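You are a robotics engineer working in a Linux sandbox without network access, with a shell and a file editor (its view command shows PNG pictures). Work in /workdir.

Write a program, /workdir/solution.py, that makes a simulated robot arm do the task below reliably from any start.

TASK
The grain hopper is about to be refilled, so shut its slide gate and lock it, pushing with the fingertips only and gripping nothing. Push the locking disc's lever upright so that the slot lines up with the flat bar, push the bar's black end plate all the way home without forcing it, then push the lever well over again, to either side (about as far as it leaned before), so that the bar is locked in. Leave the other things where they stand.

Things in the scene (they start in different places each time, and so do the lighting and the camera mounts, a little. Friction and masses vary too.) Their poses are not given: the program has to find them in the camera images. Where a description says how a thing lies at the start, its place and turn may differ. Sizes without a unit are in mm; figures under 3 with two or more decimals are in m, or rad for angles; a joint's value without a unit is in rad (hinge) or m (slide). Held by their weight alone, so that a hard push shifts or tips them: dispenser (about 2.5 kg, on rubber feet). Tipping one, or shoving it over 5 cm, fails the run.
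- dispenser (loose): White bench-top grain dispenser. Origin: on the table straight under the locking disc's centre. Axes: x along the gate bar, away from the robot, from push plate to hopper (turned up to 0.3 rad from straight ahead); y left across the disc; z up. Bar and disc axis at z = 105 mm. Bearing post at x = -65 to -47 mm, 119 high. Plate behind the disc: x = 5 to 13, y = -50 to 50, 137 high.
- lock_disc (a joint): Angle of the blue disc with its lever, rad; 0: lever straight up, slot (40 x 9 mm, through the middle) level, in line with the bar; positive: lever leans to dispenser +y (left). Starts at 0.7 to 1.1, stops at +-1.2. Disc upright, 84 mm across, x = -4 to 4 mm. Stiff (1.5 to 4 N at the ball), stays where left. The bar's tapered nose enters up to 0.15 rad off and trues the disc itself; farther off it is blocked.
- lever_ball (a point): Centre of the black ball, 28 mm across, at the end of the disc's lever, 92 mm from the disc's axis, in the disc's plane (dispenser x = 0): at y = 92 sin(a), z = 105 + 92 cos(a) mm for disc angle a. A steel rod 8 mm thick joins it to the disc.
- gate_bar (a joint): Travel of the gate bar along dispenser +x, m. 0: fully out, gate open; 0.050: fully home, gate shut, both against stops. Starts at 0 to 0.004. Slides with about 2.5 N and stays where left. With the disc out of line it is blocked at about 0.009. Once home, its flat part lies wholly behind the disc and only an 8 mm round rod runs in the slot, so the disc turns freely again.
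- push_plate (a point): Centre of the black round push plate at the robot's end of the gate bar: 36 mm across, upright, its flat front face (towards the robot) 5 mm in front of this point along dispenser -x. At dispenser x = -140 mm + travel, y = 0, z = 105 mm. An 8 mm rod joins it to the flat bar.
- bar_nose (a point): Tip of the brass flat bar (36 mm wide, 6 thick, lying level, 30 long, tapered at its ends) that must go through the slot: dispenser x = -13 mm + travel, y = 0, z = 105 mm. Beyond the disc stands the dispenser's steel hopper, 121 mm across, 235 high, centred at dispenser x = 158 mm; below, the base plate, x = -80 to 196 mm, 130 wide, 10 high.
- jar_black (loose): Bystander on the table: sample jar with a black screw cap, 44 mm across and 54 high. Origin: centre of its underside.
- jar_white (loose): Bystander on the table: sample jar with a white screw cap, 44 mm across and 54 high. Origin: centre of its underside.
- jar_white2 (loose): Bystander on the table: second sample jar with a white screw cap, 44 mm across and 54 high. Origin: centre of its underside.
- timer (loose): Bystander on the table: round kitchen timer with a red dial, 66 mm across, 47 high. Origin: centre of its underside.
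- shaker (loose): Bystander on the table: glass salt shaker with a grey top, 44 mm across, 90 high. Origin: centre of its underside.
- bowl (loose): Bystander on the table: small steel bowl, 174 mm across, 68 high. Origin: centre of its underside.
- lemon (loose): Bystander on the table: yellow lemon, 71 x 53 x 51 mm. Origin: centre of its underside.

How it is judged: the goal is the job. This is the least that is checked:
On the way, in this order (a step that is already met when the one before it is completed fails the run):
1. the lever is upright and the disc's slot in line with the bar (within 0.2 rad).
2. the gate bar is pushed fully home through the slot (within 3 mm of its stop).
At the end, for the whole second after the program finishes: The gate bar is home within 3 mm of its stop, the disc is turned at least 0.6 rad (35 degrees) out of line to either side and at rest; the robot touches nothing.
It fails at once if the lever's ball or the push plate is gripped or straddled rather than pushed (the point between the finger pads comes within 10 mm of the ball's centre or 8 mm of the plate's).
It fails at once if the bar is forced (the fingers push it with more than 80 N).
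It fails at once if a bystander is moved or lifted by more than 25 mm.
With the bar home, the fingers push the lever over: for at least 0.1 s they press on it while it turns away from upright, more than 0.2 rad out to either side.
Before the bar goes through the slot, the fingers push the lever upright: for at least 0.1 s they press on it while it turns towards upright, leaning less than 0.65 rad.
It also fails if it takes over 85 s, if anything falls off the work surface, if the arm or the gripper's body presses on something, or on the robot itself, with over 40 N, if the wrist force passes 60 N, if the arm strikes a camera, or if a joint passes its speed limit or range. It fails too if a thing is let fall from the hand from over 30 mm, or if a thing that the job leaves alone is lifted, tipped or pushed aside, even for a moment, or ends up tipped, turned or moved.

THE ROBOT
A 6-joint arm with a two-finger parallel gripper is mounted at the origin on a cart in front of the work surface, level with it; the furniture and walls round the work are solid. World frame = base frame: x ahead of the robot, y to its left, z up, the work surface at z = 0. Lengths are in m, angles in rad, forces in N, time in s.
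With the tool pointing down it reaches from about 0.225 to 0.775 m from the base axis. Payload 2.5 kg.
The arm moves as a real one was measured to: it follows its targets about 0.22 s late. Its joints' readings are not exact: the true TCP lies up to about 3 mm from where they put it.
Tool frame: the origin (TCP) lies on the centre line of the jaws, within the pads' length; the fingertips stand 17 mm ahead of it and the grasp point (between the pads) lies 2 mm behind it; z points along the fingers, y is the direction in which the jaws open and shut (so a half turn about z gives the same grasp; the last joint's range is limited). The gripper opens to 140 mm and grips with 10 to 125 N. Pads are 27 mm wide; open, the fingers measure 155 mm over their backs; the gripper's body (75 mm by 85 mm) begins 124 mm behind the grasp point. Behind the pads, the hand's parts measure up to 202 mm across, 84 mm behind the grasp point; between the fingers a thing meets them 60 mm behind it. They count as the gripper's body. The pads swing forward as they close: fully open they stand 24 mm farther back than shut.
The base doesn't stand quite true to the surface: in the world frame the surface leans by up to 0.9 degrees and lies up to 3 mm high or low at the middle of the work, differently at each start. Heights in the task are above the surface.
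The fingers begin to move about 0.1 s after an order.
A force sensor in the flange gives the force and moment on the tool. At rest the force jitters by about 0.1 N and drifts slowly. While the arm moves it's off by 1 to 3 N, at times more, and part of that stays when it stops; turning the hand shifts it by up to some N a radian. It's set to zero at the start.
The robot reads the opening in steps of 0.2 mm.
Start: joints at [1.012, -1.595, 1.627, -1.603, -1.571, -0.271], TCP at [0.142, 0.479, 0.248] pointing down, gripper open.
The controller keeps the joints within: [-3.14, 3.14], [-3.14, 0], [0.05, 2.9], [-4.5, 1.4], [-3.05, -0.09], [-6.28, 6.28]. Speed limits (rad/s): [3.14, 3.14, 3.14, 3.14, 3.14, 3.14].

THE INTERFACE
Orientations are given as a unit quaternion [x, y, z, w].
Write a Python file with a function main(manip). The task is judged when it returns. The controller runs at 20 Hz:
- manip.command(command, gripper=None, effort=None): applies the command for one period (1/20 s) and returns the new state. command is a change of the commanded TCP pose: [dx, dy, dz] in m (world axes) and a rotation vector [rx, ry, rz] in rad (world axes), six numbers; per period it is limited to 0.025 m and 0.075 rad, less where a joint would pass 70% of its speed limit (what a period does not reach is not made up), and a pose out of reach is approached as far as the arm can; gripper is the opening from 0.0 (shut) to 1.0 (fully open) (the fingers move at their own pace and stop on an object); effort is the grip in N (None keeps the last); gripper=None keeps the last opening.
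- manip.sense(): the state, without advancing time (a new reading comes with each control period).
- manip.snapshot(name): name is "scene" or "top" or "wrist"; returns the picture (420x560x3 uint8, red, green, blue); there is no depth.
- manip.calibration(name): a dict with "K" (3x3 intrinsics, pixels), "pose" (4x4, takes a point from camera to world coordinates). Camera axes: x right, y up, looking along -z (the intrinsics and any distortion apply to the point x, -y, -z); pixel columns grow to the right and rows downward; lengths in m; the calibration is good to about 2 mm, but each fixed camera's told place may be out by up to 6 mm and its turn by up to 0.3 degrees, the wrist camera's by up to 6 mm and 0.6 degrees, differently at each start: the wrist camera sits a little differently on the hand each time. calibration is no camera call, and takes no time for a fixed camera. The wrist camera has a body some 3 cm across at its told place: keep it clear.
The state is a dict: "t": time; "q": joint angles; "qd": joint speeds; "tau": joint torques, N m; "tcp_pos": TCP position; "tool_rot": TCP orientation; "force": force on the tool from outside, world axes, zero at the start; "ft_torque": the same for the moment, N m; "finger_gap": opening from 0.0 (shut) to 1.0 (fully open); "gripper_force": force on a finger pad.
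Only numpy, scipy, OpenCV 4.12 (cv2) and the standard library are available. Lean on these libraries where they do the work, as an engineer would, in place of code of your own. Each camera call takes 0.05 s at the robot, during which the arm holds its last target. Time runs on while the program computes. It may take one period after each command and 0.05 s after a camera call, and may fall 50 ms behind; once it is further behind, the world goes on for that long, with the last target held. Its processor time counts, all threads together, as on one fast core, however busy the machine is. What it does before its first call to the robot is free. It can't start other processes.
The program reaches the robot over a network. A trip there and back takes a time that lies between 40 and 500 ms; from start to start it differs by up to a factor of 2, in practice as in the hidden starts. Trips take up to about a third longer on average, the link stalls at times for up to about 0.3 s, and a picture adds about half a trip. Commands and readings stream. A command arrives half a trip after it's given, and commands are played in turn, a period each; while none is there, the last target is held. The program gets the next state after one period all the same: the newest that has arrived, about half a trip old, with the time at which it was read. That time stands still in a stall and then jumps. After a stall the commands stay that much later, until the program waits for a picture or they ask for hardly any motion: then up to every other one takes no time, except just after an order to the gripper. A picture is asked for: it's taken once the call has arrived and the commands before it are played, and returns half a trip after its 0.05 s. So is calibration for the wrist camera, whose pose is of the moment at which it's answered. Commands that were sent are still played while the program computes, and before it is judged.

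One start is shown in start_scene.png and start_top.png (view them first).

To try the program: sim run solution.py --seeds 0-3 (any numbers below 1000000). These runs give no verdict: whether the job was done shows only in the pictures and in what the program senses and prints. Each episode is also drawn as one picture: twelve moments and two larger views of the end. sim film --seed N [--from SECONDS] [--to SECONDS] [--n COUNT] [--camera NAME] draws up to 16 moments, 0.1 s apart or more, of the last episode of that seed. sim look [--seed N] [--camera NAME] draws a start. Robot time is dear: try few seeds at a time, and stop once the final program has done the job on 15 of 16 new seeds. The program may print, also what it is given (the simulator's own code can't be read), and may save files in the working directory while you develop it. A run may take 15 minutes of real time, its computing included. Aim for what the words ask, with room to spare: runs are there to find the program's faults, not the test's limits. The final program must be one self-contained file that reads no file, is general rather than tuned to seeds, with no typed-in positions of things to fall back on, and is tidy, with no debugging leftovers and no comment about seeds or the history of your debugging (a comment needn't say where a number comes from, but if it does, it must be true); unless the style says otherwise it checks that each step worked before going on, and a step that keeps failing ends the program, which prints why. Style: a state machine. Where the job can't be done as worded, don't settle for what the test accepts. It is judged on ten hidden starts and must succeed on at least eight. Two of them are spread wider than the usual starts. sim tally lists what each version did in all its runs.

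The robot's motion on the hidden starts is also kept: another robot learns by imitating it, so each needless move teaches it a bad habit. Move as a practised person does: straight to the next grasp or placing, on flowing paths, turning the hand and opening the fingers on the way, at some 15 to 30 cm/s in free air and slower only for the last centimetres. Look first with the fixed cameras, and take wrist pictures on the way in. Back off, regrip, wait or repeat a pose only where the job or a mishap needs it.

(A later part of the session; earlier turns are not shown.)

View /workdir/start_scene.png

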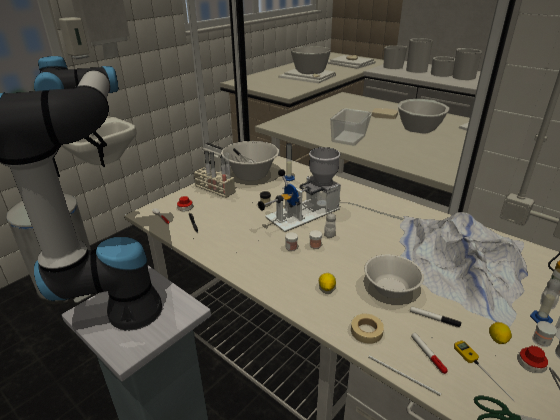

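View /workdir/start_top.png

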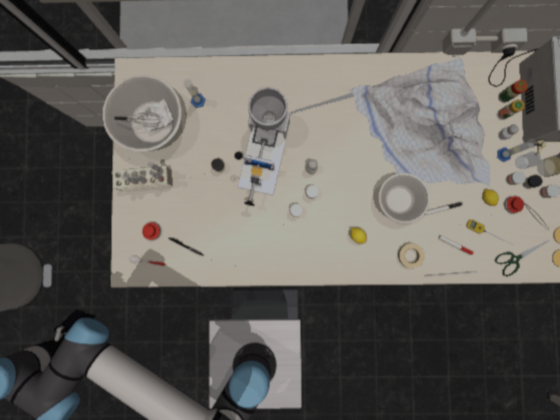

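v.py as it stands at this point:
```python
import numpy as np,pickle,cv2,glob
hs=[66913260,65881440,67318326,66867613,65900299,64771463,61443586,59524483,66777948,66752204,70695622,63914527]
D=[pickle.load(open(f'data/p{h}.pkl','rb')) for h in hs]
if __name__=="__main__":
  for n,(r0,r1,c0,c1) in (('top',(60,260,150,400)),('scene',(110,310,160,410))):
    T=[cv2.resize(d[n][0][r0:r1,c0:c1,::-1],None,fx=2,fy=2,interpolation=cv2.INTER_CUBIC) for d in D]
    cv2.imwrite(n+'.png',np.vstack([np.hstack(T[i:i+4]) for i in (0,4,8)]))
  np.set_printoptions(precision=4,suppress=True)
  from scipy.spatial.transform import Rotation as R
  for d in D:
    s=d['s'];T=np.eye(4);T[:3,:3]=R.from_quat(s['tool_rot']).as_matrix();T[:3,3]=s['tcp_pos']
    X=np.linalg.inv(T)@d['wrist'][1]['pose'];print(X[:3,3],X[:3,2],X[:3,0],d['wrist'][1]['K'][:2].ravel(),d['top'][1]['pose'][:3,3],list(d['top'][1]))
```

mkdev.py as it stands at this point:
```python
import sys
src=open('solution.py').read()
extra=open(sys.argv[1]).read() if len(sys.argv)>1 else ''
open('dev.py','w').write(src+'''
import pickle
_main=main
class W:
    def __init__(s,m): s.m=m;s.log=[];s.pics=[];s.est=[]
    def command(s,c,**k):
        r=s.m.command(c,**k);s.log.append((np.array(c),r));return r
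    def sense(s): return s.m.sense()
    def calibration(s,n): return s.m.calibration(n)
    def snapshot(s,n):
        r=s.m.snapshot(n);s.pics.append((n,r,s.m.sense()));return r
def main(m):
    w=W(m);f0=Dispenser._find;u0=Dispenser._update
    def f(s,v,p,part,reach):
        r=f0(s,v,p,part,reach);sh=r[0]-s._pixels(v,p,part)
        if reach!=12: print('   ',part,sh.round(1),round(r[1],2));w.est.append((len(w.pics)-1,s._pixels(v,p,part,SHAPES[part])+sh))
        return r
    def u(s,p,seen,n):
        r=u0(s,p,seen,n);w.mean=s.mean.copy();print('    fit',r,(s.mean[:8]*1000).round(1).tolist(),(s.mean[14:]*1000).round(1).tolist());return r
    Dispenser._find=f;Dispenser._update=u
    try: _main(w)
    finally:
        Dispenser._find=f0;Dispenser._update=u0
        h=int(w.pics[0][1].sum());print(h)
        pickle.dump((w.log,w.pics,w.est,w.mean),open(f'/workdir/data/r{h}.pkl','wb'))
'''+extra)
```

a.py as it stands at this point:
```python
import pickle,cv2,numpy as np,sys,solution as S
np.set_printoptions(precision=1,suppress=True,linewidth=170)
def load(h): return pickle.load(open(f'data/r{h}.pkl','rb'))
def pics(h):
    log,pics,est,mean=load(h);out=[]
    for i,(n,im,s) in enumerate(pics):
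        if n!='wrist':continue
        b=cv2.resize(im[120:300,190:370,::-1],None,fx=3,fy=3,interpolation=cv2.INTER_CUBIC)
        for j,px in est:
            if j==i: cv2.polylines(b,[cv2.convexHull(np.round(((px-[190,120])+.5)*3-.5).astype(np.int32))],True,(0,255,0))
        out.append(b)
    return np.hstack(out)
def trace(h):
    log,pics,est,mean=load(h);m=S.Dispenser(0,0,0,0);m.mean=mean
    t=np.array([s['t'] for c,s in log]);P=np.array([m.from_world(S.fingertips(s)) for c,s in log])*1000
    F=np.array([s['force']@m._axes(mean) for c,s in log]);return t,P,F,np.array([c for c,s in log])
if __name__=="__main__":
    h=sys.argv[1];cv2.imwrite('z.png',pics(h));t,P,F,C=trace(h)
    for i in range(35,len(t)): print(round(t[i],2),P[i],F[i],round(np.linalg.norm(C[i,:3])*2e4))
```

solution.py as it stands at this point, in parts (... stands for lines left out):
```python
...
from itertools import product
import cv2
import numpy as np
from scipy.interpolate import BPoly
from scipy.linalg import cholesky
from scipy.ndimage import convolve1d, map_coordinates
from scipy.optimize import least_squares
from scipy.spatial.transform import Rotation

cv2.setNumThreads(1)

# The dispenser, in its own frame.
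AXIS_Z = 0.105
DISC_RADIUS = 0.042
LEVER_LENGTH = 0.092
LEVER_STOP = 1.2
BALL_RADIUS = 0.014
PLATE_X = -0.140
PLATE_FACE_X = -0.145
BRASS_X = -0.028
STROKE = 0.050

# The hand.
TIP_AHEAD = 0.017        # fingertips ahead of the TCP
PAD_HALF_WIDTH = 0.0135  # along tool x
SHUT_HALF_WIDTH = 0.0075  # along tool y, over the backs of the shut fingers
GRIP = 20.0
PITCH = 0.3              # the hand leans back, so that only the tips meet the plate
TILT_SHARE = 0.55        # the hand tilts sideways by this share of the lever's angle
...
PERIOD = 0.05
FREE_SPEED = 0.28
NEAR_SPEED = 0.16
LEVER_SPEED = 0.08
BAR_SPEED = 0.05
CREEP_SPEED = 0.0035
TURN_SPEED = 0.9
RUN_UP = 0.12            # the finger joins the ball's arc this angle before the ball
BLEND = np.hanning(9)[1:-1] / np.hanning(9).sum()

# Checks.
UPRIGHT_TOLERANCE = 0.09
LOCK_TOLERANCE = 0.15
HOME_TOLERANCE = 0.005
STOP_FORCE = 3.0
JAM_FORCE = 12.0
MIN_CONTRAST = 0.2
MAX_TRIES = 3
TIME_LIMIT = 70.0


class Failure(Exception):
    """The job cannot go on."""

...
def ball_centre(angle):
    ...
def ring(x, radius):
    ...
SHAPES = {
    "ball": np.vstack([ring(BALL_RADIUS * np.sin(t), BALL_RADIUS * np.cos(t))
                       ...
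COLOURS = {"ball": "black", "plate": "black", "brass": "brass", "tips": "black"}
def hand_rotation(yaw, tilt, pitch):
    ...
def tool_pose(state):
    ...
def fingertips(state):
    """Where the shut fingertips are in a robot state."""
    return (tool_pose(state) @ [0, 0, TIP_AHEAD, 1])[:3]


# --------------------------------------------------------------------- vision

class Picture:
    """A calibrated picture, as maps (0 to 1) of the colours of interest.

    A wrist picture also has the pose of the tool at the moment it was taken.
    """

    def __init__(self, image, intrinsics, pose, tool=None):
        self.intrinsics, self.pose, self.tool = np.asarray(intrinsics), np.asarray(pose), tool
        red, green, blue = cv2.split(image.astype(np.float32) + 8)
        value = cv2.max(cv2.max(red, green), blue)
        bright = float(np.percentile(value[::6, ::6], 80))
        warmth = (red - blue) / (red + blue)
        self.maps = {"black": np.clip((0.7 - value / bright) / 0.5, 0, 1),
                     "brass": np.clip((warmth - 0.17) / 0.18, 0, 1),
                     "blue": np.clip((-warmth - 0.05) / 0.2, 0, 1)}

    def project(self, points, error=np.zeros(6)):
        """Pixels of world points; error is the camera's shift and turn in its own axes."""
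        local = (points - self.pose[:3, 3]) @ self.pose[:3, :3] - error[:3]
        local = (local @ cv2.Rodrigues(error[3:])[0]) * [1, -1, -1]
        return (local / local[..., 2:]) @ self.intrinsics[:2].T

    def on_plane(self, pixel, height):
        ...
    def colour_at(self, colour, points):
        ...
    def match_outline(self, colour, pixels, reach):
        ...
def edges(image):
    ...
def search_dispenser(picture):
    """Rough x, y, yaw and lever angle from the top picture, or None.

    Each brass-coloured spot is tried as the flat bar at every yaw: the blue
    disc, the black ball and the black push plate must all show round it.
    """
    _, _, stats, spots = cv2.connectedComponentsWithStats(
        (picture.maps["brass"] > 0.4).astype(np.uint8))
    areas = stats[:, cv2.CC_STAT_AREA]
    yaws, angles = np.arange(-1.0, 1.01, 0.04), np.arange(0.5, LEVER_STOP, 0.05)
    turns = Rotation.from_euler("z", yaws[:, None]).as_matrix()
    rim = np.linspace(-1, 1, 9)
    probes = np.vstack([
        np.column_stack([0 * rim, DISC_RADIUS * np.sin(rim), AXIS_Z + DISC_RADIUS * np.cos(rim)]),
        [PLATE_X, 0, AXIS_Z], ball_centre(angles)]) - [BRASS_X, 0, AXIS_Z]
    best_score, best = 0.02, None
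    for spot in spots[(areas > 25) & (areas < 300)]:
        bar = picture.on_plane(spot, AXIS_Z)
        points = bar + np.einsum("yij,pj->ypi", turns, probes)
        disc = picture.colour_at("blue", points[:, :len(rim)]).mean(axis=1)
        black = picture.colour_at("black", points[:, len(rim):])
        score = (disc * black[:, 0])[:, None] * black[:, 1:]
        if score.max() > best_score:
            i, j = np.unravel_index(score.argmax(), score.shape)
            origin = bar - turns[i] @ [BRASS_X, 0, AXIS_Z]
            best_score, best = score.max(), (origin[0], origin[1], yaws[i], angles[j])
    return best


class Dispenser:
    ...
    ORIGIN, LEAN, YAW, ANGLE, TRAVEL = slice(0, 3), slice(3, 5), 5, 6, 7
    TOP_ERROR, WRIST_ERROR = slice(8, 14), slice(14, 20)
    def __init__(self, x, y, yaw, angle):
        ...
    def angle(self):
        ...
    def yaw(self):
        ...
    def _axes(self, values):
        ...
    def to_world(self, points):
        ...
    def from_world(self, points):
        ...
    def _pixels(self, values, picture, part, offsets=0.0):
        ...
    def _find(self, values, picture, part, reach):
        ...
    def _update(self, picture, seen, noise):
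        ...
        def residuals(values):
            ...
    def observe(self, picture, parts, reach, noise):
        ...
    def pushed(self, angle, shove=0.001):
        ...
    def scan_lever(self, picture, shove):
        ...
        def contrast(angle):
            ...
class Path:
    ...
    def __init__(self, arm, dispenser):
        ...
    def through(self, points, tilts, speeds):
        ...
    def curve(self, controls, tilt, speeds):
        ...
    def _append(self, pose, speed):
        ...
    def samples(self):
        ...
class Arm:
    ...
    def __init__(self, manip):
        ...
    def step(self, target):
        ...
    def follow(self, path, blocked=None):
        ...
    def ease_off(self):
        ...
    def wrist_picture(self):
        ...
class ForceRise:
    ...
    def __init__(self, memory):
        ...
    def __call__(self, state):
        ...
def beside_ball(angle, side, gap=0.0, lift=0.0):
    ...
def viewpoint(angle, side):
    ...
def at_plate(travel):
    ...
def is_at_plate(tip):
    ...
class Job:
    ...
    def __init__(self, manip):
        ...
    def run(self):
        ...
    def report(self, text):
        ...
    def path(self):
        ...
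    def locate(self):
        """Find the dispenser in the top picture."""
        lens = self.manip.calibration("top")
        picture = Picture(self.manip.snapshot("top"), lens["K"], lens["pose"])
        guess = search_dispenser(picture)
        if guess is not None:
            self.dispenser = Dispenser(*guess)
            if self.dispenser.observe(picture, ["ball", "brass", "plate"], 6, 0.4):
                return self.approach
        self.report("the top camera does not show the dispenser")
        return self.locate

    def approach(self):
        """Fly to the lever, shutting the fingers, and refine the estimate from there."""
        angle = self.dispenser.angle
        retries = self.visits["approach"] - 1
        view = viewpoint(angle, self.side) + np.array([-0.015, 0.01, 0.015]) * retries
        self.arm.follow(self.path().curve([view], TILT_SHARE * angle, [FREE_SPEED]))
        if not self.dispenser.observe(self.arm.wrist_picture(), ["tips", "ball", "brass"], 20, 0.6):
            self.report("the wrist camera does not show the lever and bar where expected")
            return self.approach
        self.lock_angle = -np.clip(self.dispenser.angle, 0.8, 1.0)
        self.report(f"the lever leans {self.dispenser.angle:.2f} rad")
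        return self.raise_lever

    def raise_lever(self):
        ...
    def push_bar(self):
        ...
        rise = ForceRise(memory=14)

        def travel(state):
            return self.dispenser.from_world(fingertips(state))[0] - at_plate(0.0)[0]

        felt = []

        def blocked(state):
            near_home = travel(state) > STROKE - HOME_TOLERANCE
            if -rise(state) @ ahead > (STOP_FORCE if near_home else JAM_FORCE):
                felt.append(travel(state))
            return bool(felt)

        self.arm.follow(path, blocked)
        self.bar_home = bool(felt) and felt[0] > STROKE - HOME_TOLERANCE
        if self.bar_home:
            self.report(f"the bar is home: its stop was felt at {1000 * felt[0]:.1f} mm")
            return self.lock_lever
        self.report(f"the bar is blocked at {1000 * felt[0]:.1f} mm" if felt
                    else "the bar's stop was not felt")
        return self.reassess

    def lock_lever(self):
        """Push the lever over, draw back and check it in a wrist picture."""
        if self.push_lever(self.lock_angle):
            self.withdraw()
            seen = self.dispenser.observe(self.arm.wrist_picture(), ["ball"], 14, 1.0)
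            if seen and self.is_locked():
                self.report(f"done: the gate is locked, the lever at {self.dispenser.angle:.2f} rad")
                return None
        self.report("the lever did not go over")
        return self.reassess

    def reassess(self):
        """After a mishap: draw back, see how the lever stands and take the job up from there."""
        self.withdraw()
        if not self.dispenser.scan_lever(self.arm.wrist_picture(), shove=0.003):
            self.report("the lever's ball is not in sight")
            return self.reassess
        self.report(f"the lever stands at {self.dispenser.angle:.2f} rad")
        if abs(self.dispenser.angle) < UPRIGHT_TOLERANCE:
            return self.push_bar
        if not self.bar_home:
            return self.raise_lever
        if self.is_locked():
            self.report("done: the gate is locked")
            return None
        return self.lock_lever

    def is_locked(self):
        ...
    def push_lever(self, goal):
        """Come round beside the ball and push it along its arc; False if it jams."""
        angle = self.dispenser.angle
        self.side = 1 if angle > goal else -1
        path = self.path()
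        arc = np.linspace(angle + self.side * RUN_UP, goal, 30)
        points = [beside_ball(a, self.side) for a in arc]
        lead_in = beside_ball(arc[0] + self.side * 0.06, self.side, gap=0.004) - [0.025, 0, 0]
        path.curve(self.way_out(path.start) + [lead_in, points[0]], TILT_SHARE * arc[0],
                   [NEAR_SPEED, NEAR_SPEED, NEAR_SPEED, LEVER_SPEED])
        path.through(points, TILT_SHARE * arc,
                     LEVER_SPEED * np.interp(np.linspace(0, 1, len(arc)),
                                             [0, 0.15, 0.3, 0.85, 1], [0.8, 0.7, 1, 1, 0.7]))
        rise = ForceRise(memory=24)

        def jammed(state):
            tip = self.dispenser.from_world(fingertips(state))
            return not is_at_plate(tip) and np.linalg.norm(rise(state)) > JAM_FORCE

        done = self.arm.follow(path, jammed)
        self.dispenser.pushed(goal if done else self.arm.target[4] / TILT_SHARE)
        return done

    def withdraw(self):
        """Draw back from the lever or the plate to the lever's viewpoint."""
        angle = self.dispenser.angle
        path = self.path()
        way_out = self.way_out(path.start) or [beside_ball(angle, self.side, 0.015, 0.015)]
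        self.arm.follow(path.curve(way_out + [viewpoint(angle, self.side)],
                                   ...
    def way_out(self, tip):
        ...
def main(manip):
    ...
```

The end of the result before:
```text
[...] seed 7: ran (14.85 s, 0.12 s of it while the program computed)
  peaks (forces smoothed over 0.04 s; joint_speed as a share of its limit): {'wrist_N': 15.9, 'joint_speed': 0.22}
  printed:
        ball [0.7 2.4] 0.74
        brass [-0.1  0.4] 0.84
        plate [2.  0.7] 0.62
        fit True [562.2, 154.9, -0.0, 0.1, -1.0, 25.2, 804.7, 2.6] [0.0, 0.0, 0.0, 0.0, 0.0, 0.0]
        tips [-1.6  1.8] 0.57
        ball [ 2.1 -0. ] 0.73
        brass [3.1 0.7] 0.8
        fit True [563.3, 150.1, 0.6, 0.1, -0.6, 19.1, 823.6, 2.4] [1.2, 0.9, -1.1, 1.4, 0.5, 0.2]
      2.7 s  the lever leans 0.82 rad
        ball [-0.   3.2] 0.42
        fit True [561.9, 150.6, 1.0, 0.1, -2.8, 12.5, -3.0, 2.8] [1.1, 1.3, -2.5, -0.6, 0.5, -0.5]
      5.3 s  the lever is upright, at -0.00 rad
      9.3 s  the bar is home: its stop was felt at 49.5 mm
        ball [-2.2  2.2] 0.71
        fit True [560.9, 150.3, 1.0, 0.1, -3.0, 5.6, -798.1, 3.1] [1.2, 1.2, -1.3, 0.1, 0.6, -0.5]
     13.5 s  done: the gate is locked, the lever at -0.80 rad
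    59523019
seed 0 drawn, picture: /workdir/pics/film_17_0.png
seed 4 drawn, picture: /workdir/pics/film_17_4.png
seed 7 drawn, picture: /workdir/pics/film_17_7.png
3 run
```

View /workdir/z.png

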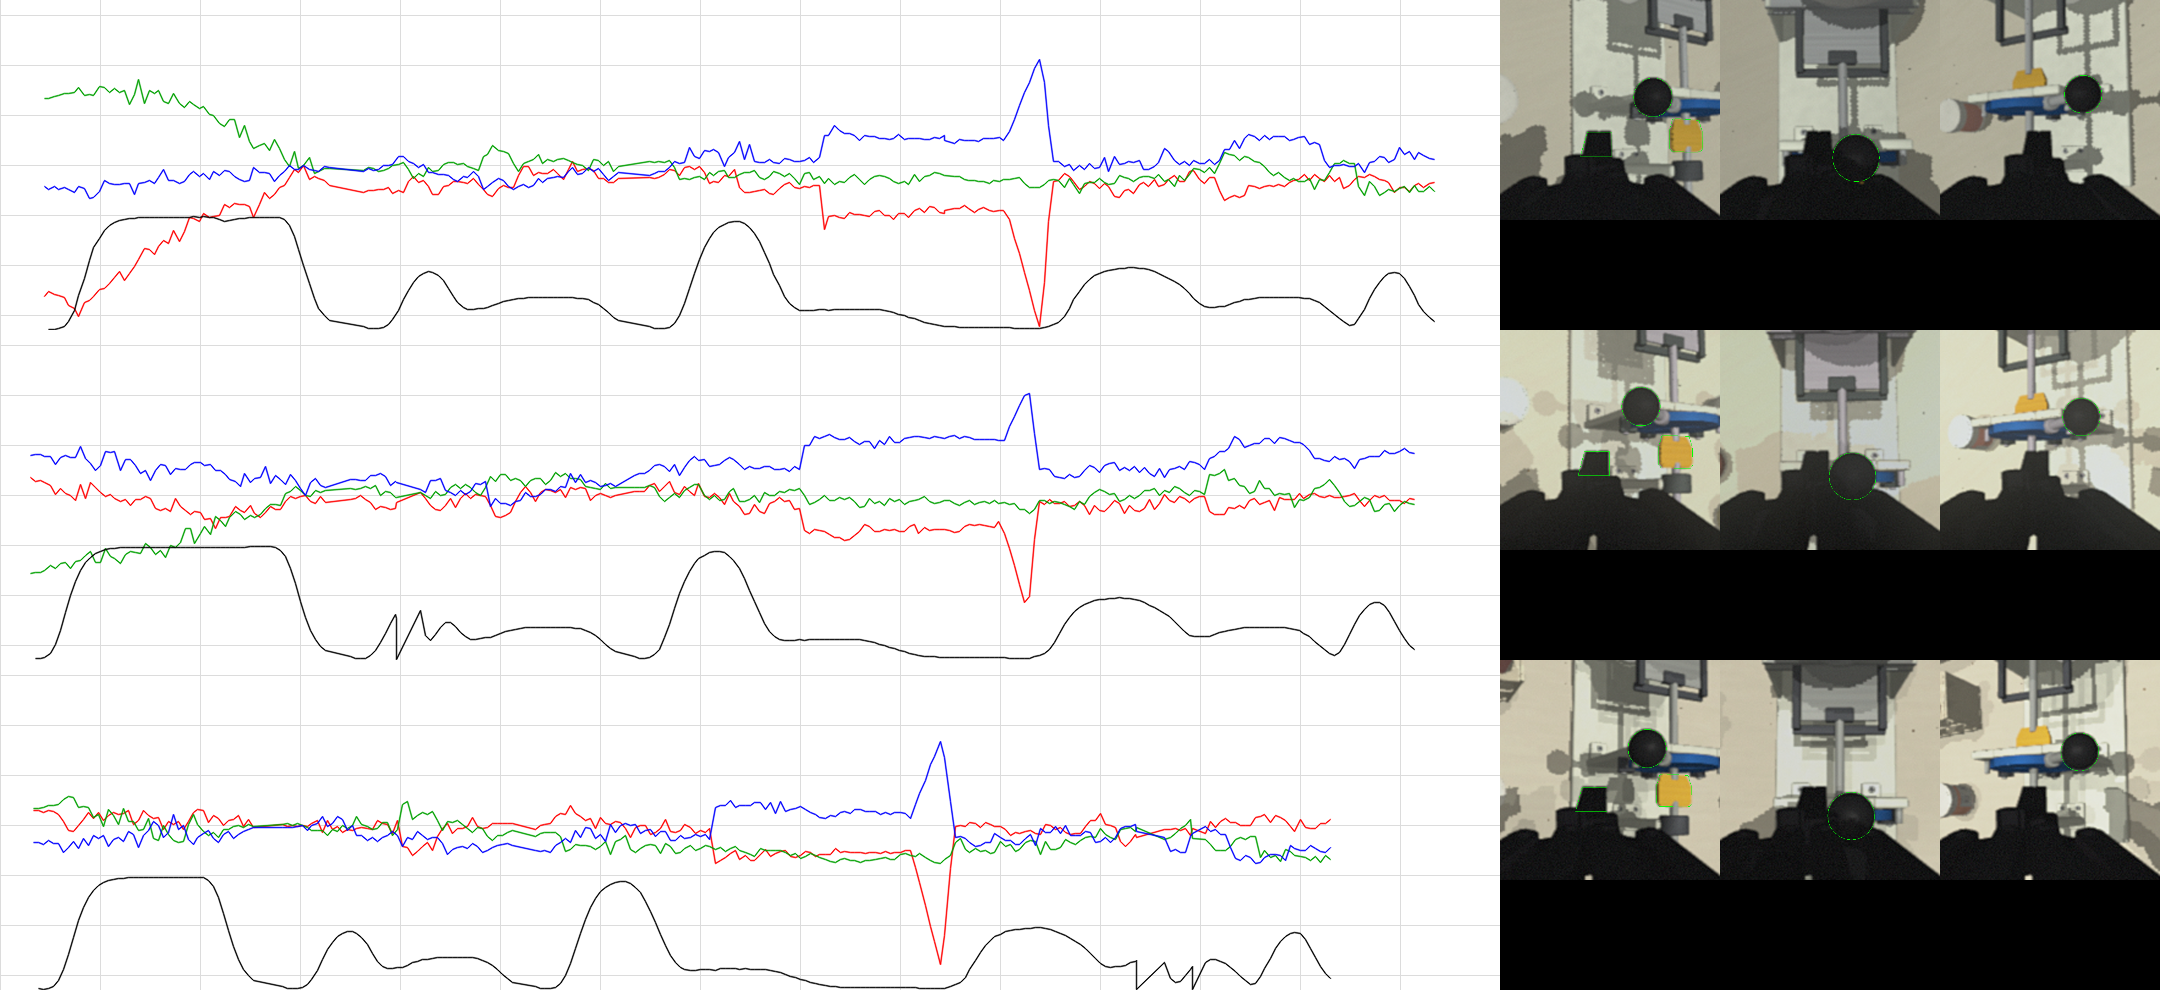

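```bash
cd /workdir; sim film --seed 7 --from 2.5 --to 14 --n 16
```

View /workdir/pics/film_17_7.png

```text
picture: /workdir/pics/part_0_7.png
```

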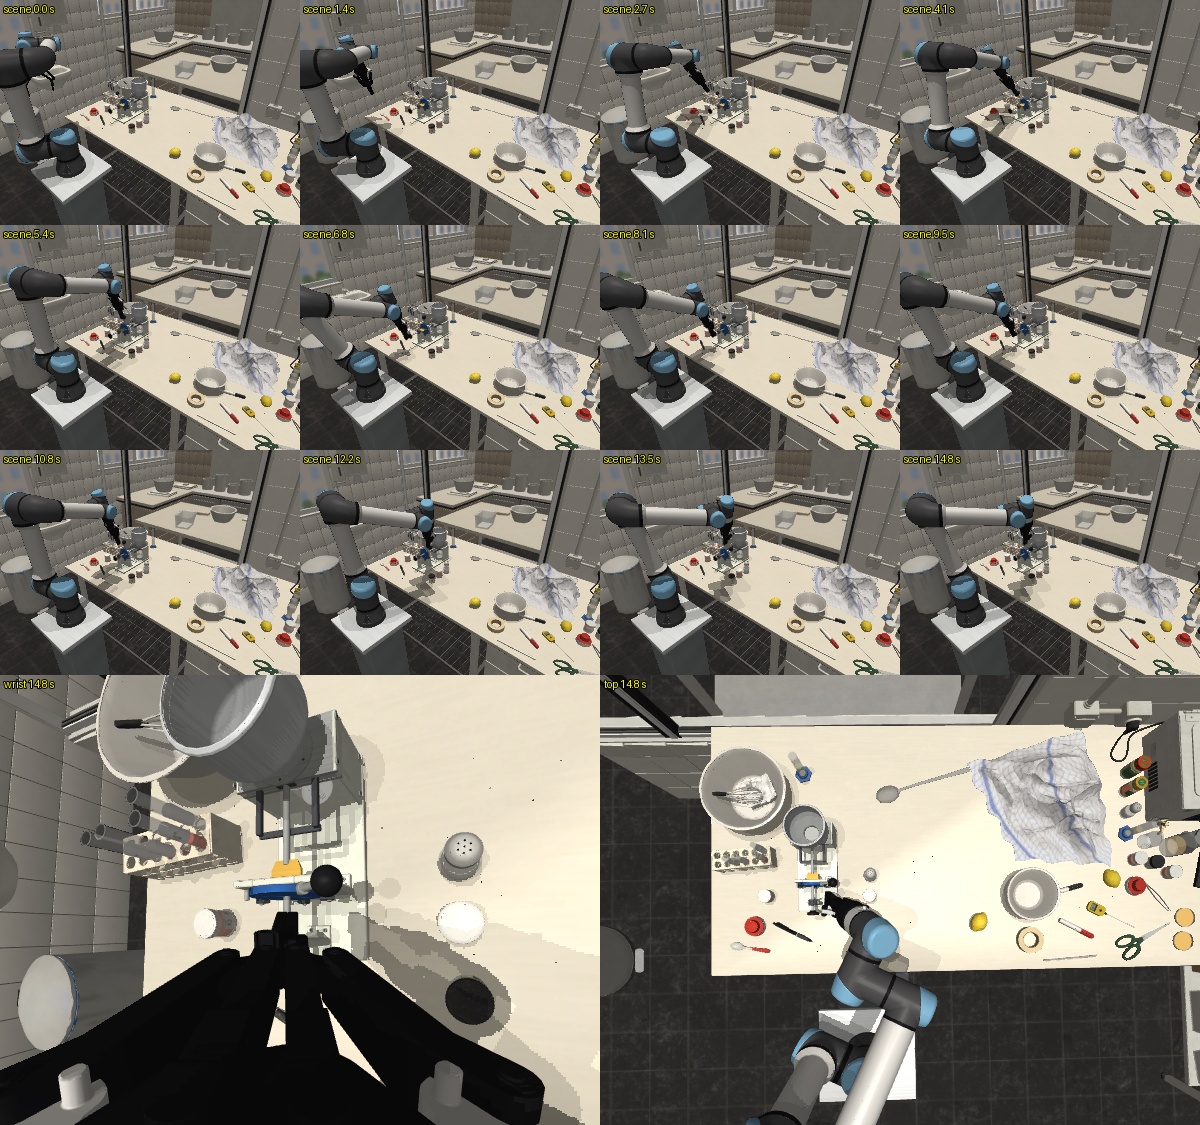

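```bash
cd /workdir; python3 - <<'E'
s=open('solution.py').read()
def rep(a,b):
    global s
    assert s.count(a)==1,a
    s=s.replace(a,b)
a=s.index("        red, green, blue = cv2.split");b=s.index("    def project")
s=s[:a]+'''        sample = image[::6, ::6].reshape(-1, 3).astype(np.float32)
        level = sample.mean(axis=1)
        dark, middle, light = np.percentile(level, [2, 65, 90])
        bench = np.median(sample[(level >= middle) & (level <= light)], axis=0)
        scaled = np.maximum(image - np.float32(0.7 * dark), 0) / (bench - np.float32(0.7 * dark))
        red, green, blue = cv2.split(scaled)
        warmth = (red - blue) / (red + blue + 0.2)
        self.maps = {"black": np.clip((0.7 - cv2.max(cv2.max(red, green), blue)) / 0.55, 0, 1),
                     "brass": np.clip((warmth - 0.08) / 0.2, 0, 1),
                     "blue": np.clip((-warmth - 0.1) / 0.2, 0, 1)}

'''+s[b:]
rep('''    A wrist picture also has''','''    Colours are judged against the bench's, which takes out the lighting.
    A wrist picture also has''')
rep('''    rim = np.linspace(-1, 1, 9)
    probes = np.vstack([
        np.column_stack([0 * rim, DISC_RADIUS * np.sin(rim), AXIS_Z + DISC_RADIUS * np.cos(rim)]),
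        [PLATE_X, 0, AXIS_Z], ball_centre(angles)]) - [BRASS_X, 0, AXIS_Z]
''','''    face = ring(0.0, 0.7 * DISC_RADIUS) + [0, 0, AXIS_Z]
    probes = np.vstack([face, [PLATE_X, 0, AXIS_Z], ball_centre(angles)]) - [BRASS_X, 0, AXIS_Z]
''')
s=s.replace("len(rim)","len(face)").replace("(areas > 25)","(areas > 12)").replace("TOP_ERROR","FIXED_ERROR")
rep("from the top picture, or None","from a fixed camera's picture, or None")
rep('''        """Find the dispenser in the top picture."""
        lens = self.manip.calibration("top")
        picture = Picture(self.manip.snapshot("top"), lens["K"], lens["pose"])
''','''        """Find the dispenser with the top camera or, failing that, the scene camera."""
        camera = "scene" if self.visits["locate"] == 2 else "top"
        lens = self.manip.calibration(camera)
        picture = Picture(self.manip.snapshot(camera), lens["K"], lens["pose"])
''')
rep('self.report("the top camera does','self.report(f"the {camera} camera does')
rep('["tips", "ball", "brass"], 20, 0.6','["tips", "ball", "brass"], 26, 0.6')
a=s.index("        felt = []\n");b=s.index("    def lock_lever")
s=s[:a]+'''        def blocked(state):
            near_home = travel(state) > STROKE - HOME_TOLERANCE
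            return -rise(state) @ ahead > (STOP_FORCE if near_home else JAM_FORCE)

        stopped = not self.arm.follow(path, blocked)
        reached = travel(self.arm.state)
        self.bar_home = stopped and reached > STROKE - HOME_TOLERANCE
        if self.bar_home:
            self.report(f"the bar is home: its stop was felt at {1000 * reached:.1f} mm")
            return self.lock_lever
        self.report(f"the bar is blocked at {1000 * reached:.1f} mm" if stopped
                    else "the bar's stop was not felt")
        return self.reassess

'''+s[b:]
rep('''        if abs(self.dispenser.angle) < UPRIGHT_TOLERANCE:
            return self.push_bar
        if not self.bar_home:
            return self.raise_lever
''','''        lean = abs(self.dispenser.angle)
        self.bar_home = self.bar_home and lean > SLOT_PLAY
        if not self.bar_home:
            return self.push_bar if lean < UPRIGHT_TOLERANCE else self.raise_lever
''')
rep("LEVER_STOP = 1.2\n","LEVER_STOP = 1.2\nSLOT_PLAY = 0.25         # the disc cannot turn this far with the flat bar in its slot\n")
rep("shove=0.003","shove=0.005")
rep('''        path.curve(self.way_out(path.start) + [lead_in, points[0]], TILT_SHARE * arc[0],
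''','''        detour = self.way_out(path.start)
        if not detour and self.side * (path.start - ball_centre(angle))[1] < 0:
            detour = [lead_in + [-0.05, 0, 0.04], lead_in + [-0.02, 0.02 * self.side, 0]]
        path.curve(detour + [lead_in, points[0]], TILT_SHARE * arc[0],
''')
open('solution.py','w').write(s)
E
cat > t2.py <<'E'
from v import *
import solution as S
np.set_printoptions(precision=3,suppress=True,linewidth=170)
rng=np.random.default_rng(0)
def pert(im):
    f=(im/255.)**rng.uniform(.75,1.35)*rng.uniform(.55,1.5)*rng.uniform(.85,1.15,3);h=rng.uniform(0,.15)
    return np.clip((f*(1-h)+h*.6)*255+rng.normal(0,3,im.shape),0,255).astype(np.uint8)
def loc(im,cal):
    p=S.Picture(im,cal['K'],cal['pose']);g=S.search_dispenser(p)
    if g is None: return None
    m=S.Dispenser(*g)
    if m.observe(p,["ball","brass","plate"],6,.4): return np.r_[m.mean[[0,1,5,6]],min(m._find(m.mean,p,k,3)[1] for k in ("ball","brass","plate"))]
for d in D:
    r=loc(*d['top']);s=loc(*d['scene']);P=[loc(pert(d['top'][0]),d['top'][1]) for _ in range(15)];G=np.array([p for p in P if p is not None])
    print(r,'scene',None if s is None else s-r,'fail',15-len(G),np.abs(G-r).max(0)[:4],G[:,4].min().round(2))
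s=D[0]['s'];X=np.linalg.inv(S.tool_pose(s))@D[0]['wrist'][1]['pose'];K=D[0]['wrist'][1]['K']
for h,i in ((66912593,0),(65897217,4),(59523019,7)):
    log,pics,est,mean=pickle.load(open(f'data/r{h}.pkl','rb'));out=[]
    for k in range(20):
        f=pert if k else (lambda x:x)
        p=S.Picture(pics[0][1],D[i]['top'][1]['K'],D[i]['top'][1]['pose']);m=S.Dispenser(*S.search_dispenser(p));m.observe(p,["ball","brass","plate"],6,.4)
        W=[S.Picture(f(im),K,S.tool_pose(s)@X,S.tool_pose(s)) for n,im,s in pics[1:]]
        ok=m.observe(W[0],["tips","ball","brass"],26,.6);r=list(m.mean[[0,1,5,6]]);a=m.angle
        m.pushed(0);ok&=m.observe(W[1],["ball"],14,1);r.append(m.angle);c=m._find(m.mean,W[1],"ball",5)[1]
        ok&=m.scan_lever(W[2],.005);r.append(m.angle);out.append(r+[ok,c])
    out=np.array(out);print(out[0],np.abs(out-out[0]).max(0),out[:,-1].min())
E
OPENBLAS_NUM_THREADS=1 python3 t2.py
cat > t3.py <<'E'
# clearance of the lagging finger box to the dispenser's parts on every kind of transition
import numpy as np, solution as S
from itertools import product
class A:
    def __init__(s,t): s.target=np.array(t,float);s.T=[];s.state={'t':0}
    def follow(s,p,b=None): s.T=p.samples();return True
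def box(t,pts):
    Rm=S.hand_rotation(*t[3:]).as_matrix();l=(pts-t[:3])@Rm
    return np.linalg.norm(np.maximum(np.abs(l-[0,0,-.03])-[.0135,.0075,.03],0),axis=-1).min()
def run(name,tip,tilt,angle,side,act,travel):
    j=S.Job.__new__(S.Job);j.arm=A([*tip,0,tilt,S.PITCH]);j.dispenser=S.Dispenser(0,0,0,angle);j.side=side
    try: act(j)
    except KeyError: pass
    x=j.arm.T[0].copy();T=[]
    for t in j.arm.T: x=x+(t-x)*.34;T.append(x.copy())
    z=np.array([0,0,.105]);ball=np.array([box(t,S.ball_centre(angle)[None])-.014 for t in T])
    disc=np.vstack([S.ring(0,.044)+z,[[.009,y,.137] for y in np.linspace(-.05,.05,20)],S.ring(-.056,.015)+z])
    plate=np.vstack([S.ring(-.145+travel,r) for r in (.001,.009,.018)])+z
    i=np.argmax(ball<0);pl=np.array([box(t,plate) for t in T])
    print(f"{name:26s} ball min {ball.min()*1e3:5.1f} first touch at tip x {T[i][0]*1e3 if ball.min()<0 else np.nan:5.1f}; min ball gap while x<-10: {min([b for b,t in zip(ball,T) if t[0]<-.01])*1e3:5.1f}; disc {min(box(t,disc) for t in T)*1e3:5.1f}; plate gap above z=115: {min([p for p,t in zip(pl,T) if t[2]>.115])*1e3:5.1f} zmin {min(t[2] for t in T):.3f}")
for a in (1.15,.7,.12): run(f'raise {a}',S.viewpoint(a,1),.55*a,a,1,lambda j:j.push_lever(0.),0)
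for a in (-.1,-.4): run(f'raise back {a}',S.viewpoint(0.,1),0,a,1,lambda j:j.push_lever(0.),0)
run('raise, from far view',S.viewpoint(0.,1),0,1.,1,lambda j:j.push_lever(0.),0)
for sd in (1,-1): run(f'to plate {sd}',S.beside_ball(0.,sd,gap=.0005),0,0.,sd,lambda j:j.push_bar(),0)
run('to plate from view',S.viewpoint(0.,1),0,0.,1,lambda j:j.push_bar(),0)
for a in (0.,.08,-.08): run(f'lock {a}',S.at_plate(.048),0,a,1,lambda j:j.push_lever(-1.),.05)
run('lock again',S.viewpoint(-1.,1),-.55,-.4,1,lambda j:j.push_lever(-1.),.05)
for tr in (.009,.05): run(f'withdraw plate {tr}',S.at_plate(tr-.002),0,0.,1,lambda j:j.withdraw(),tr)
run('withdraw lock',S.beside_ball(-1.,1,gap=.0005),-.55,-1.,1,lambda j:j.withdraw(),.05)
E
python3 t3.py
```

```text
[ 0.589 -0.053 -0.419  1.042  0.632] scene [ 0.005  0.007  0.009 -0.04   0.182] fail 0 [0.001 0.    0.02  0.022] 0.47
[0.536 0.162 0.152 0.813 0.689] scene [ 0.009 -0.004  0.001  0.033  0.105] fail 0 [0.    0.    0.003 0.01 ] 0.58
[ 0.695 -0.042  0.074  0.926  0.599] scene [-0.008  0.004 -0.001  0.007  0.029] fail 0 [0.    0.    0.002 0.008] 0.48
[ 0.663 -0.053  0.272  0.731  0.575] scene [-0.004  0.003  0.002  0.007  0.182] fail 0 [0.001 0.001 0.016 0.006] 0.44
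[ 0.625 -0.043 -0.565  0.937  0.648] scene [ 0.004  0.007  0.001 -0.     0.17 ] fail 0 [0.    0.    0.007 0.006] 0.54
[ 0.581  0.115 -0.006  0.69   0.692] scene [ 0.     0.002 -0.     0.049 -0.099] fail 0 [0.    0.    0.003 0.007] 0.59
[ 0.571  0.04  -0.262  1.109  0.442] scene [ 0.008  0.015 -0.014 -0.017  0.367] fail 0 [0.001 0.001 0.018 0.022] 0.28
[0.562 0.155 0.025 0.806 0.715] scene [ 0.001  0.003 -0.027  0.019  0.078] fail 0 [0.    0.    0.008 0.006] 0.53
[ 0.62  -0.021  0.498  1.078  0.683] scene [ 0.008  0.003 -0.009  0.019  0.039] fail 0 [0.001 0.001 0.024 0.022] 0.47
[ 0.605 -0.044  0.423  0.98   0.64 ] scene [-0.004  0.005  0.009  0.027  0.12 ] fail 0 [0.001 0.001 0.024 0.008] 0.48
[ 0.65  -0.114 -0.146  0.886  0.455] scene [ 0.011  0.005 -0.011  0.009  0.3  ] fail 0 [0.001 0.001 0.012 0.012] 0.29
[ 0.559 -0.122 -0.469  0.858  0.642] scene [-0.003 -0.003  0.009 -0.019  0.233] fail 0 [0.001 0.    0.013 0.006] 0.46
[ 0.587 -0.056 -0.414  1.028  0.003 -0.971  1.     0.441] [0.    0.    0.    0.001 0.002 0.001 0.    0.046] 0.394668847322464
[ 0.631 -0.046 -0.568  0.962  0.011 -0.939  1.     0.428] [0.    0.    0.001 0.003 0.003 0.003 0.    0.076] 0.35210534930229187
[ 0.563  0.15   0.02   0.824 -0.002 -0.806  1.     0.438] [0.    0.    0.    0.001 0.001 0.001 0.    0.024] 0.4136795103549957
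raise 1.15                 ball min -14.0 first touch at tip x   4.4; min ball gap while x<-10:  11.7; disc  27.5; plate gap above z=115: 138.1 zmin 0.108
raise 0.7                  ball min -14.0 first touch at tip x   2.6; min ball gap while x<-10:  12.5; disc  29.7; plate gap above z=115: 138.0 zmin 0.151
raise 0.12                 ball min  -9.0 first touch at tip x   1.0; min ball gap while x<-10:  12.8; disc  40.3; plate gap above z=115: 137.3 zmin 0.187
raise back -0.1            ball min  -7.3 first touch at tip x   0.9; min ball gap while x<-10:  14.9; disc  40.2; plate gap above z=115: 119.6 zmin 0.185
raise back -0.4            ball min -14.0 first touch at tip x   1.8; min ball gap while x<-10:  13.9; disc  38.0; plate gap above z=115: 115.5 zmin 0.170
raise, from far view       ball min -14.0 first touch at tip x   3.7; min ball gap while x<-10:  11.4; disc  27.6; plate gap above z=115: 111.1 zmin 0.119
to plate 1                 ball min   0.6 first touch at tip x   nan; min ball gap while x<-10:   2.7; disc  32.0; plate gap above z=115:  13.4 zmin 0.101
to plate -1                ball min   0.6 first touch at tip x   nan; min ball gap while x<-10:   2.7; disc  32.0; plate gap above z=115:  13.4 zmin 0.101
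to plate from view         ball min  50.5 first touch at tip x   nan; min ball gap while x<-10:  50.5; disc  32.0; plate gap above z=115:  17.1 zmin 0.101
lock 0.0                   ball min -14.0 first touch at tip x   1.1; min ball gap while x<-10:  13.2; disc  24.2; plate gap above z=115:   6.9 zmin 0.101
lock 0.08                  ball min -14.0 first touch at tip x   1.2; min ball gap while x<-10:  12.6; disc  24.2; plate gap above z=115:   6.9 zmin 0.101
lock -0.08                 ball min -14.0 first touch at tip x   1.1; min ball gap while x<-10:  13.7; disc  24.2; plate gap above z=115:   6.9 zmin 0.101
lock again                 ball min -14.0 first touch at tip x   1.1; min ball gap while x<-10:  15.5; disc  24.3; plate gap above z=115:  84.7 zmin 0.162
withdraw plate 0.009       ball min  50.7 first touch at tip x   nan; min ball gap while x<-10:  50.7; disc  82.5; plate gap above z=115:   7.7 zmin 0.101
withdraw plate 0.05        ball min  49.5 first touch at tip x   nan; min ball gap while x<-10:  49.5; disc  41.8; plate gap above z=115:   8.2 zmin 0.101
withdraw lock              ball min   0.7 first touch at tip x   nan; min ball gap while x<-10:  14.2; disc  24.0; plate gap above z=115: 100.6 zmin 0.161
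```

```bash
cd /workdir; cat > inj.txt <<'E'
_pl=Job.push_lever
def pl(s,goal):
    if s.visits.get('raise_lever')==1 and 'lock_lever' not in s.visits:
        r=_pl(s,-0.3);s.dispenser.pushed(0.0);return r
    if s.visits.get('lock_lever')==1:
        r=_pl(s,-0.45);s.dispenser.pushed(goal);return r
    return _pl(s,goal)
Job.push_lever=pl
E
python3 mkdev.py inj.txt; sim run dev.py --seeds 2 | tee out.txt
```

```text
seed 2: ran (23.83 s, 0.39 s of it while the program computed)
  peaks (forces smoothed over 0.04 s; joint_speed as a share of its limit): {'wrist_N': 13.02, 'joint_speed': 0.25}
  printed:
        ball [-0.4  2.3] 0.74
        brass [0.1 0.4] 0.89
        plate [1.1 1. ] 0.6
        fit True [694.8, -42.4, 0.0, 0.1, -1.2, 73.6, 925.3, 2.6] [0.0, 0.0, 0.0, 0.0, 0.0, 0.0]
        tips [2.3 5.9] 0.53
        ball [2.6 9. ] 0.7
        brass [3.  5.8] 0.82
        fit True [692.0, -44.5, 0.0, 0.1, -2.0, 75.6, 935.9, 3.1] [-1.3, 4.1, 0.4, 1.2, 1.5, -1.0]
      3.5 s  the lever leans 0.94 rad
        ball [12.8 -2.8] 0.23
        fit True [693.4, -44.6, -0.2, 0.1, -0.6, 80.5, -99.9, 2.9] [-1.3, 3.8, 1.1, 2.4, 1.5, -0.3]
      6.6 s  the lever did not come upright
        ball [-0.2  3.3] 0.78
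        fit True [690.5, -44.8, -0.3, 0.1, -0.6, 80.0, -298.0, 2.9] [-1.3, 3.8, 1.3, 2.5, 1.5, -0.1]
      8.0 s  the lever stands at -0.30 rad
        ball [ 1.  -0.7] 0.58
        fit True [690.9, -44.8, -0.3, 0.1, -0.7, 79.2, -7.8, 2.9] [-1.3, 3.8, 1.6, 2.8, 1.6, 0.3]
     10.4 s  the lever is upright, at -0.01 rad
     14.6 s  the bar is home: its stop was felt at 50.3 mm
        ball [-11.9   9.8] 0.16
     18.2 s  the lever did not go over
        ball [2.9 0.8] 0.72
        fit True [690.2, -44.9, -0.4, 0.1, -0.7, 79.0, -627.5, 2.9] [-1.3, 3.8, 1.6, 2.8, 1.6, 0.3]
     19.4 s  the lever stands at -0.63 rad
        ball [-1.1  0.2] 0.79
        fit True [690.1, -44.6, -0.3, 0.1, -0.6, 78.9, -926.1, 2.9] [-1.3, 3.8, 1.6, 2.8, 1.6, 0.3]
     22.5 s  done: the gate is locked, the lever at -0.93 rad
    67318600
seed 2 drawn, picture: /workdir/pics/film_18_2.png
1 run
```

```bash
cd /workdir; python3 - <<'E'
s=open('solution.py').read()
def rep(a,b):
    global s
    assert s.count(a)==1,a
    s=s.replace(a,b)
rep("MIN_CONTRAST = 0.2\n","MIN_CONTRAST = 0.28\n")
rep('''        done = self.arm.follow(path, jammed)
        self.dispenser.pushed(goal if done else self.arm.target[4] / TILT_SHARE)
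        return done
''','''        done = self.arm.follow(path, jammed)
        misses = np.linalg.norm(self.dispenser.to_world(points) - self.arm.target[:3], axis=1)
        self.dispenser.pushed(arc[misses.argmin()])
        return done
''')
open('solution.py','w').write(s)
E
sim run solution.py --seeds 100-107
```

```text
seed 100: ran (16.17 s, 0.15 s of it while the program computed)
  peaks (forces smoothed over 0.04 s; joint_speed as a share of its limit): {'wrist_N': 11.99, 'joint_speed': 0.32}
  printed:
      3.6 s  the lever leans 1.11 rad
      6.5 s  the lever is upright, at 0.00 rad
     10.5 s  the bar is home: its stop was felt at 49.6 mm
     14.8 s  done: the gate is locked, the lever at -0.99 rad
seed 101: ran (16.11 s, 0.28 s of it while the program computed)
  peaks (forces smoothed over 0.04 s; joint_speed as a share of its limit): {'wrist_N': 13.27, 'joint_speed': 0.23}
  printed:
      3.7 s  the lever leans 0.84 rad
      6.5 s  the lever is upright, at 0.00 rad
     10.7 s  the bar is home: its stop was felt at 50.5 mm
     14.8 s  done: the gate is locked, the lever at -0.81 rad
seed 102: ran (16.18 s, 0.24 s of it while the program computed)
  peaks (forces smoothed over 0.04 s; joint_speed as a share of its limit): {'wrist_N': 12.84, 'joint_speed': 0.28}
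  printed:
      3.6 s  the lever leans 0.97 rad
      6.4 s  the lever is upright, at 0.01 rad
     10.6 s  the bar is home: its stop was felt at 50.2 mm
     14.9 s  done: the gate is locked, the lever at -0.95 rad
seed 103: ran (15.6 s, 0.19 s of it while the program computed)
  peaks (forces smoothed over 0.04 s; joint_speed as a share of its limit): {'wrist_N': 14.16, 'joint_speed': 0.22}
  printed:
      3.0 s  the lever leans 1.04 rad
      5.8 s  the lever is upright, at 0.01 rad
     10.1 s  the bar is home: its stop was felt at 50.4 mm
     14.3 s  done: the gate is locked, the lever at -0.98 rad
seed 104: ran (14.96 s, 0.05 s of it while the program computed)
  peaks (forces smoothed over 0.04 s; joint_speed as a share of its limit): {'wrist_N': 12.92, 'joint_speed': 0.21}
  printed:
      3.1 s  the lever leans 0.86 rad
      5.7 s  the lever is upright, at 0.01 rad
      9.5 s  the bar is home: its stop was felt at 48.9 mm
     13.6 s  done: the gate is locked, the lever at -0.84 rad
seed 105: ran (15.17 s, 0.11 s of it while the program computed)
  peaks (forces smoothed over 0.04 s; joint_speed as a share of its limit): {'wrist_N': 13.24, 'joint_speed': 0.24}
  printed:
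      3.1 s  the lever leans 0.87 rad
      5.6 s  the lever is upright, at 0.01 rad
      9.6 s  the bar is home: its stop was felt at 49.6 mm
     13.8 s  done: the gate is locked, the lever at -0.84 rad
seed 106: ran (16.51 s, 0.1 s of it while the program computed)
  peaks (forces smoothed over 0.04 s; joint_speed as a share of its limit): {'wrist_N': 12.98, 'joint_speed': 0.22}
  printed:
      3.3 s  the lever leans 1.01 rad
      6.5 s  the lever is upright, at 0.00 rad
     10.9 s  the bar is home: its stop was felt at 51.0 mm
     15.2 s  done: the gate is locked, the lever at -0.97 rad
seed 107: ran (15.67 s, 0.08 s of it while the program computed)
  peaks (forces smoothed over 0.04 s; joint_speed as a share of its limit): {'wrist_N': 13.2, 'joint_speed': 0.25}
  printed:
      3.6 s  the lever leans 0.91 rad
      6.3 s  the lever is upright, at 0.01 rad
     10.3 s  the bar is home: its stop was felt at 49.8 mm
     14.3 s  done: the gate is locked, the lever at -0.89 rad
seed 100 drawn, picture: /workdir/pics/film_26_100.png
seed 101 drawn, picture: /workdir/pics/film_26_101.png
seed 102 drawn, picture: /workdir/pics/film_26_102.png
seed 103 drawn, picture: /workdir/pics/film_26_103.png
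seed 104 drawn, picture: /workdir/pics/film_26_104.png
seed 105 drawn, picture: /workdir/pics/film_26_105.png
seed 106 drawn, picture: /workdir/pics/film_26_106.png
seed 107 drawn, picture: /workdir/pics/film_26_107.png
8 run
```

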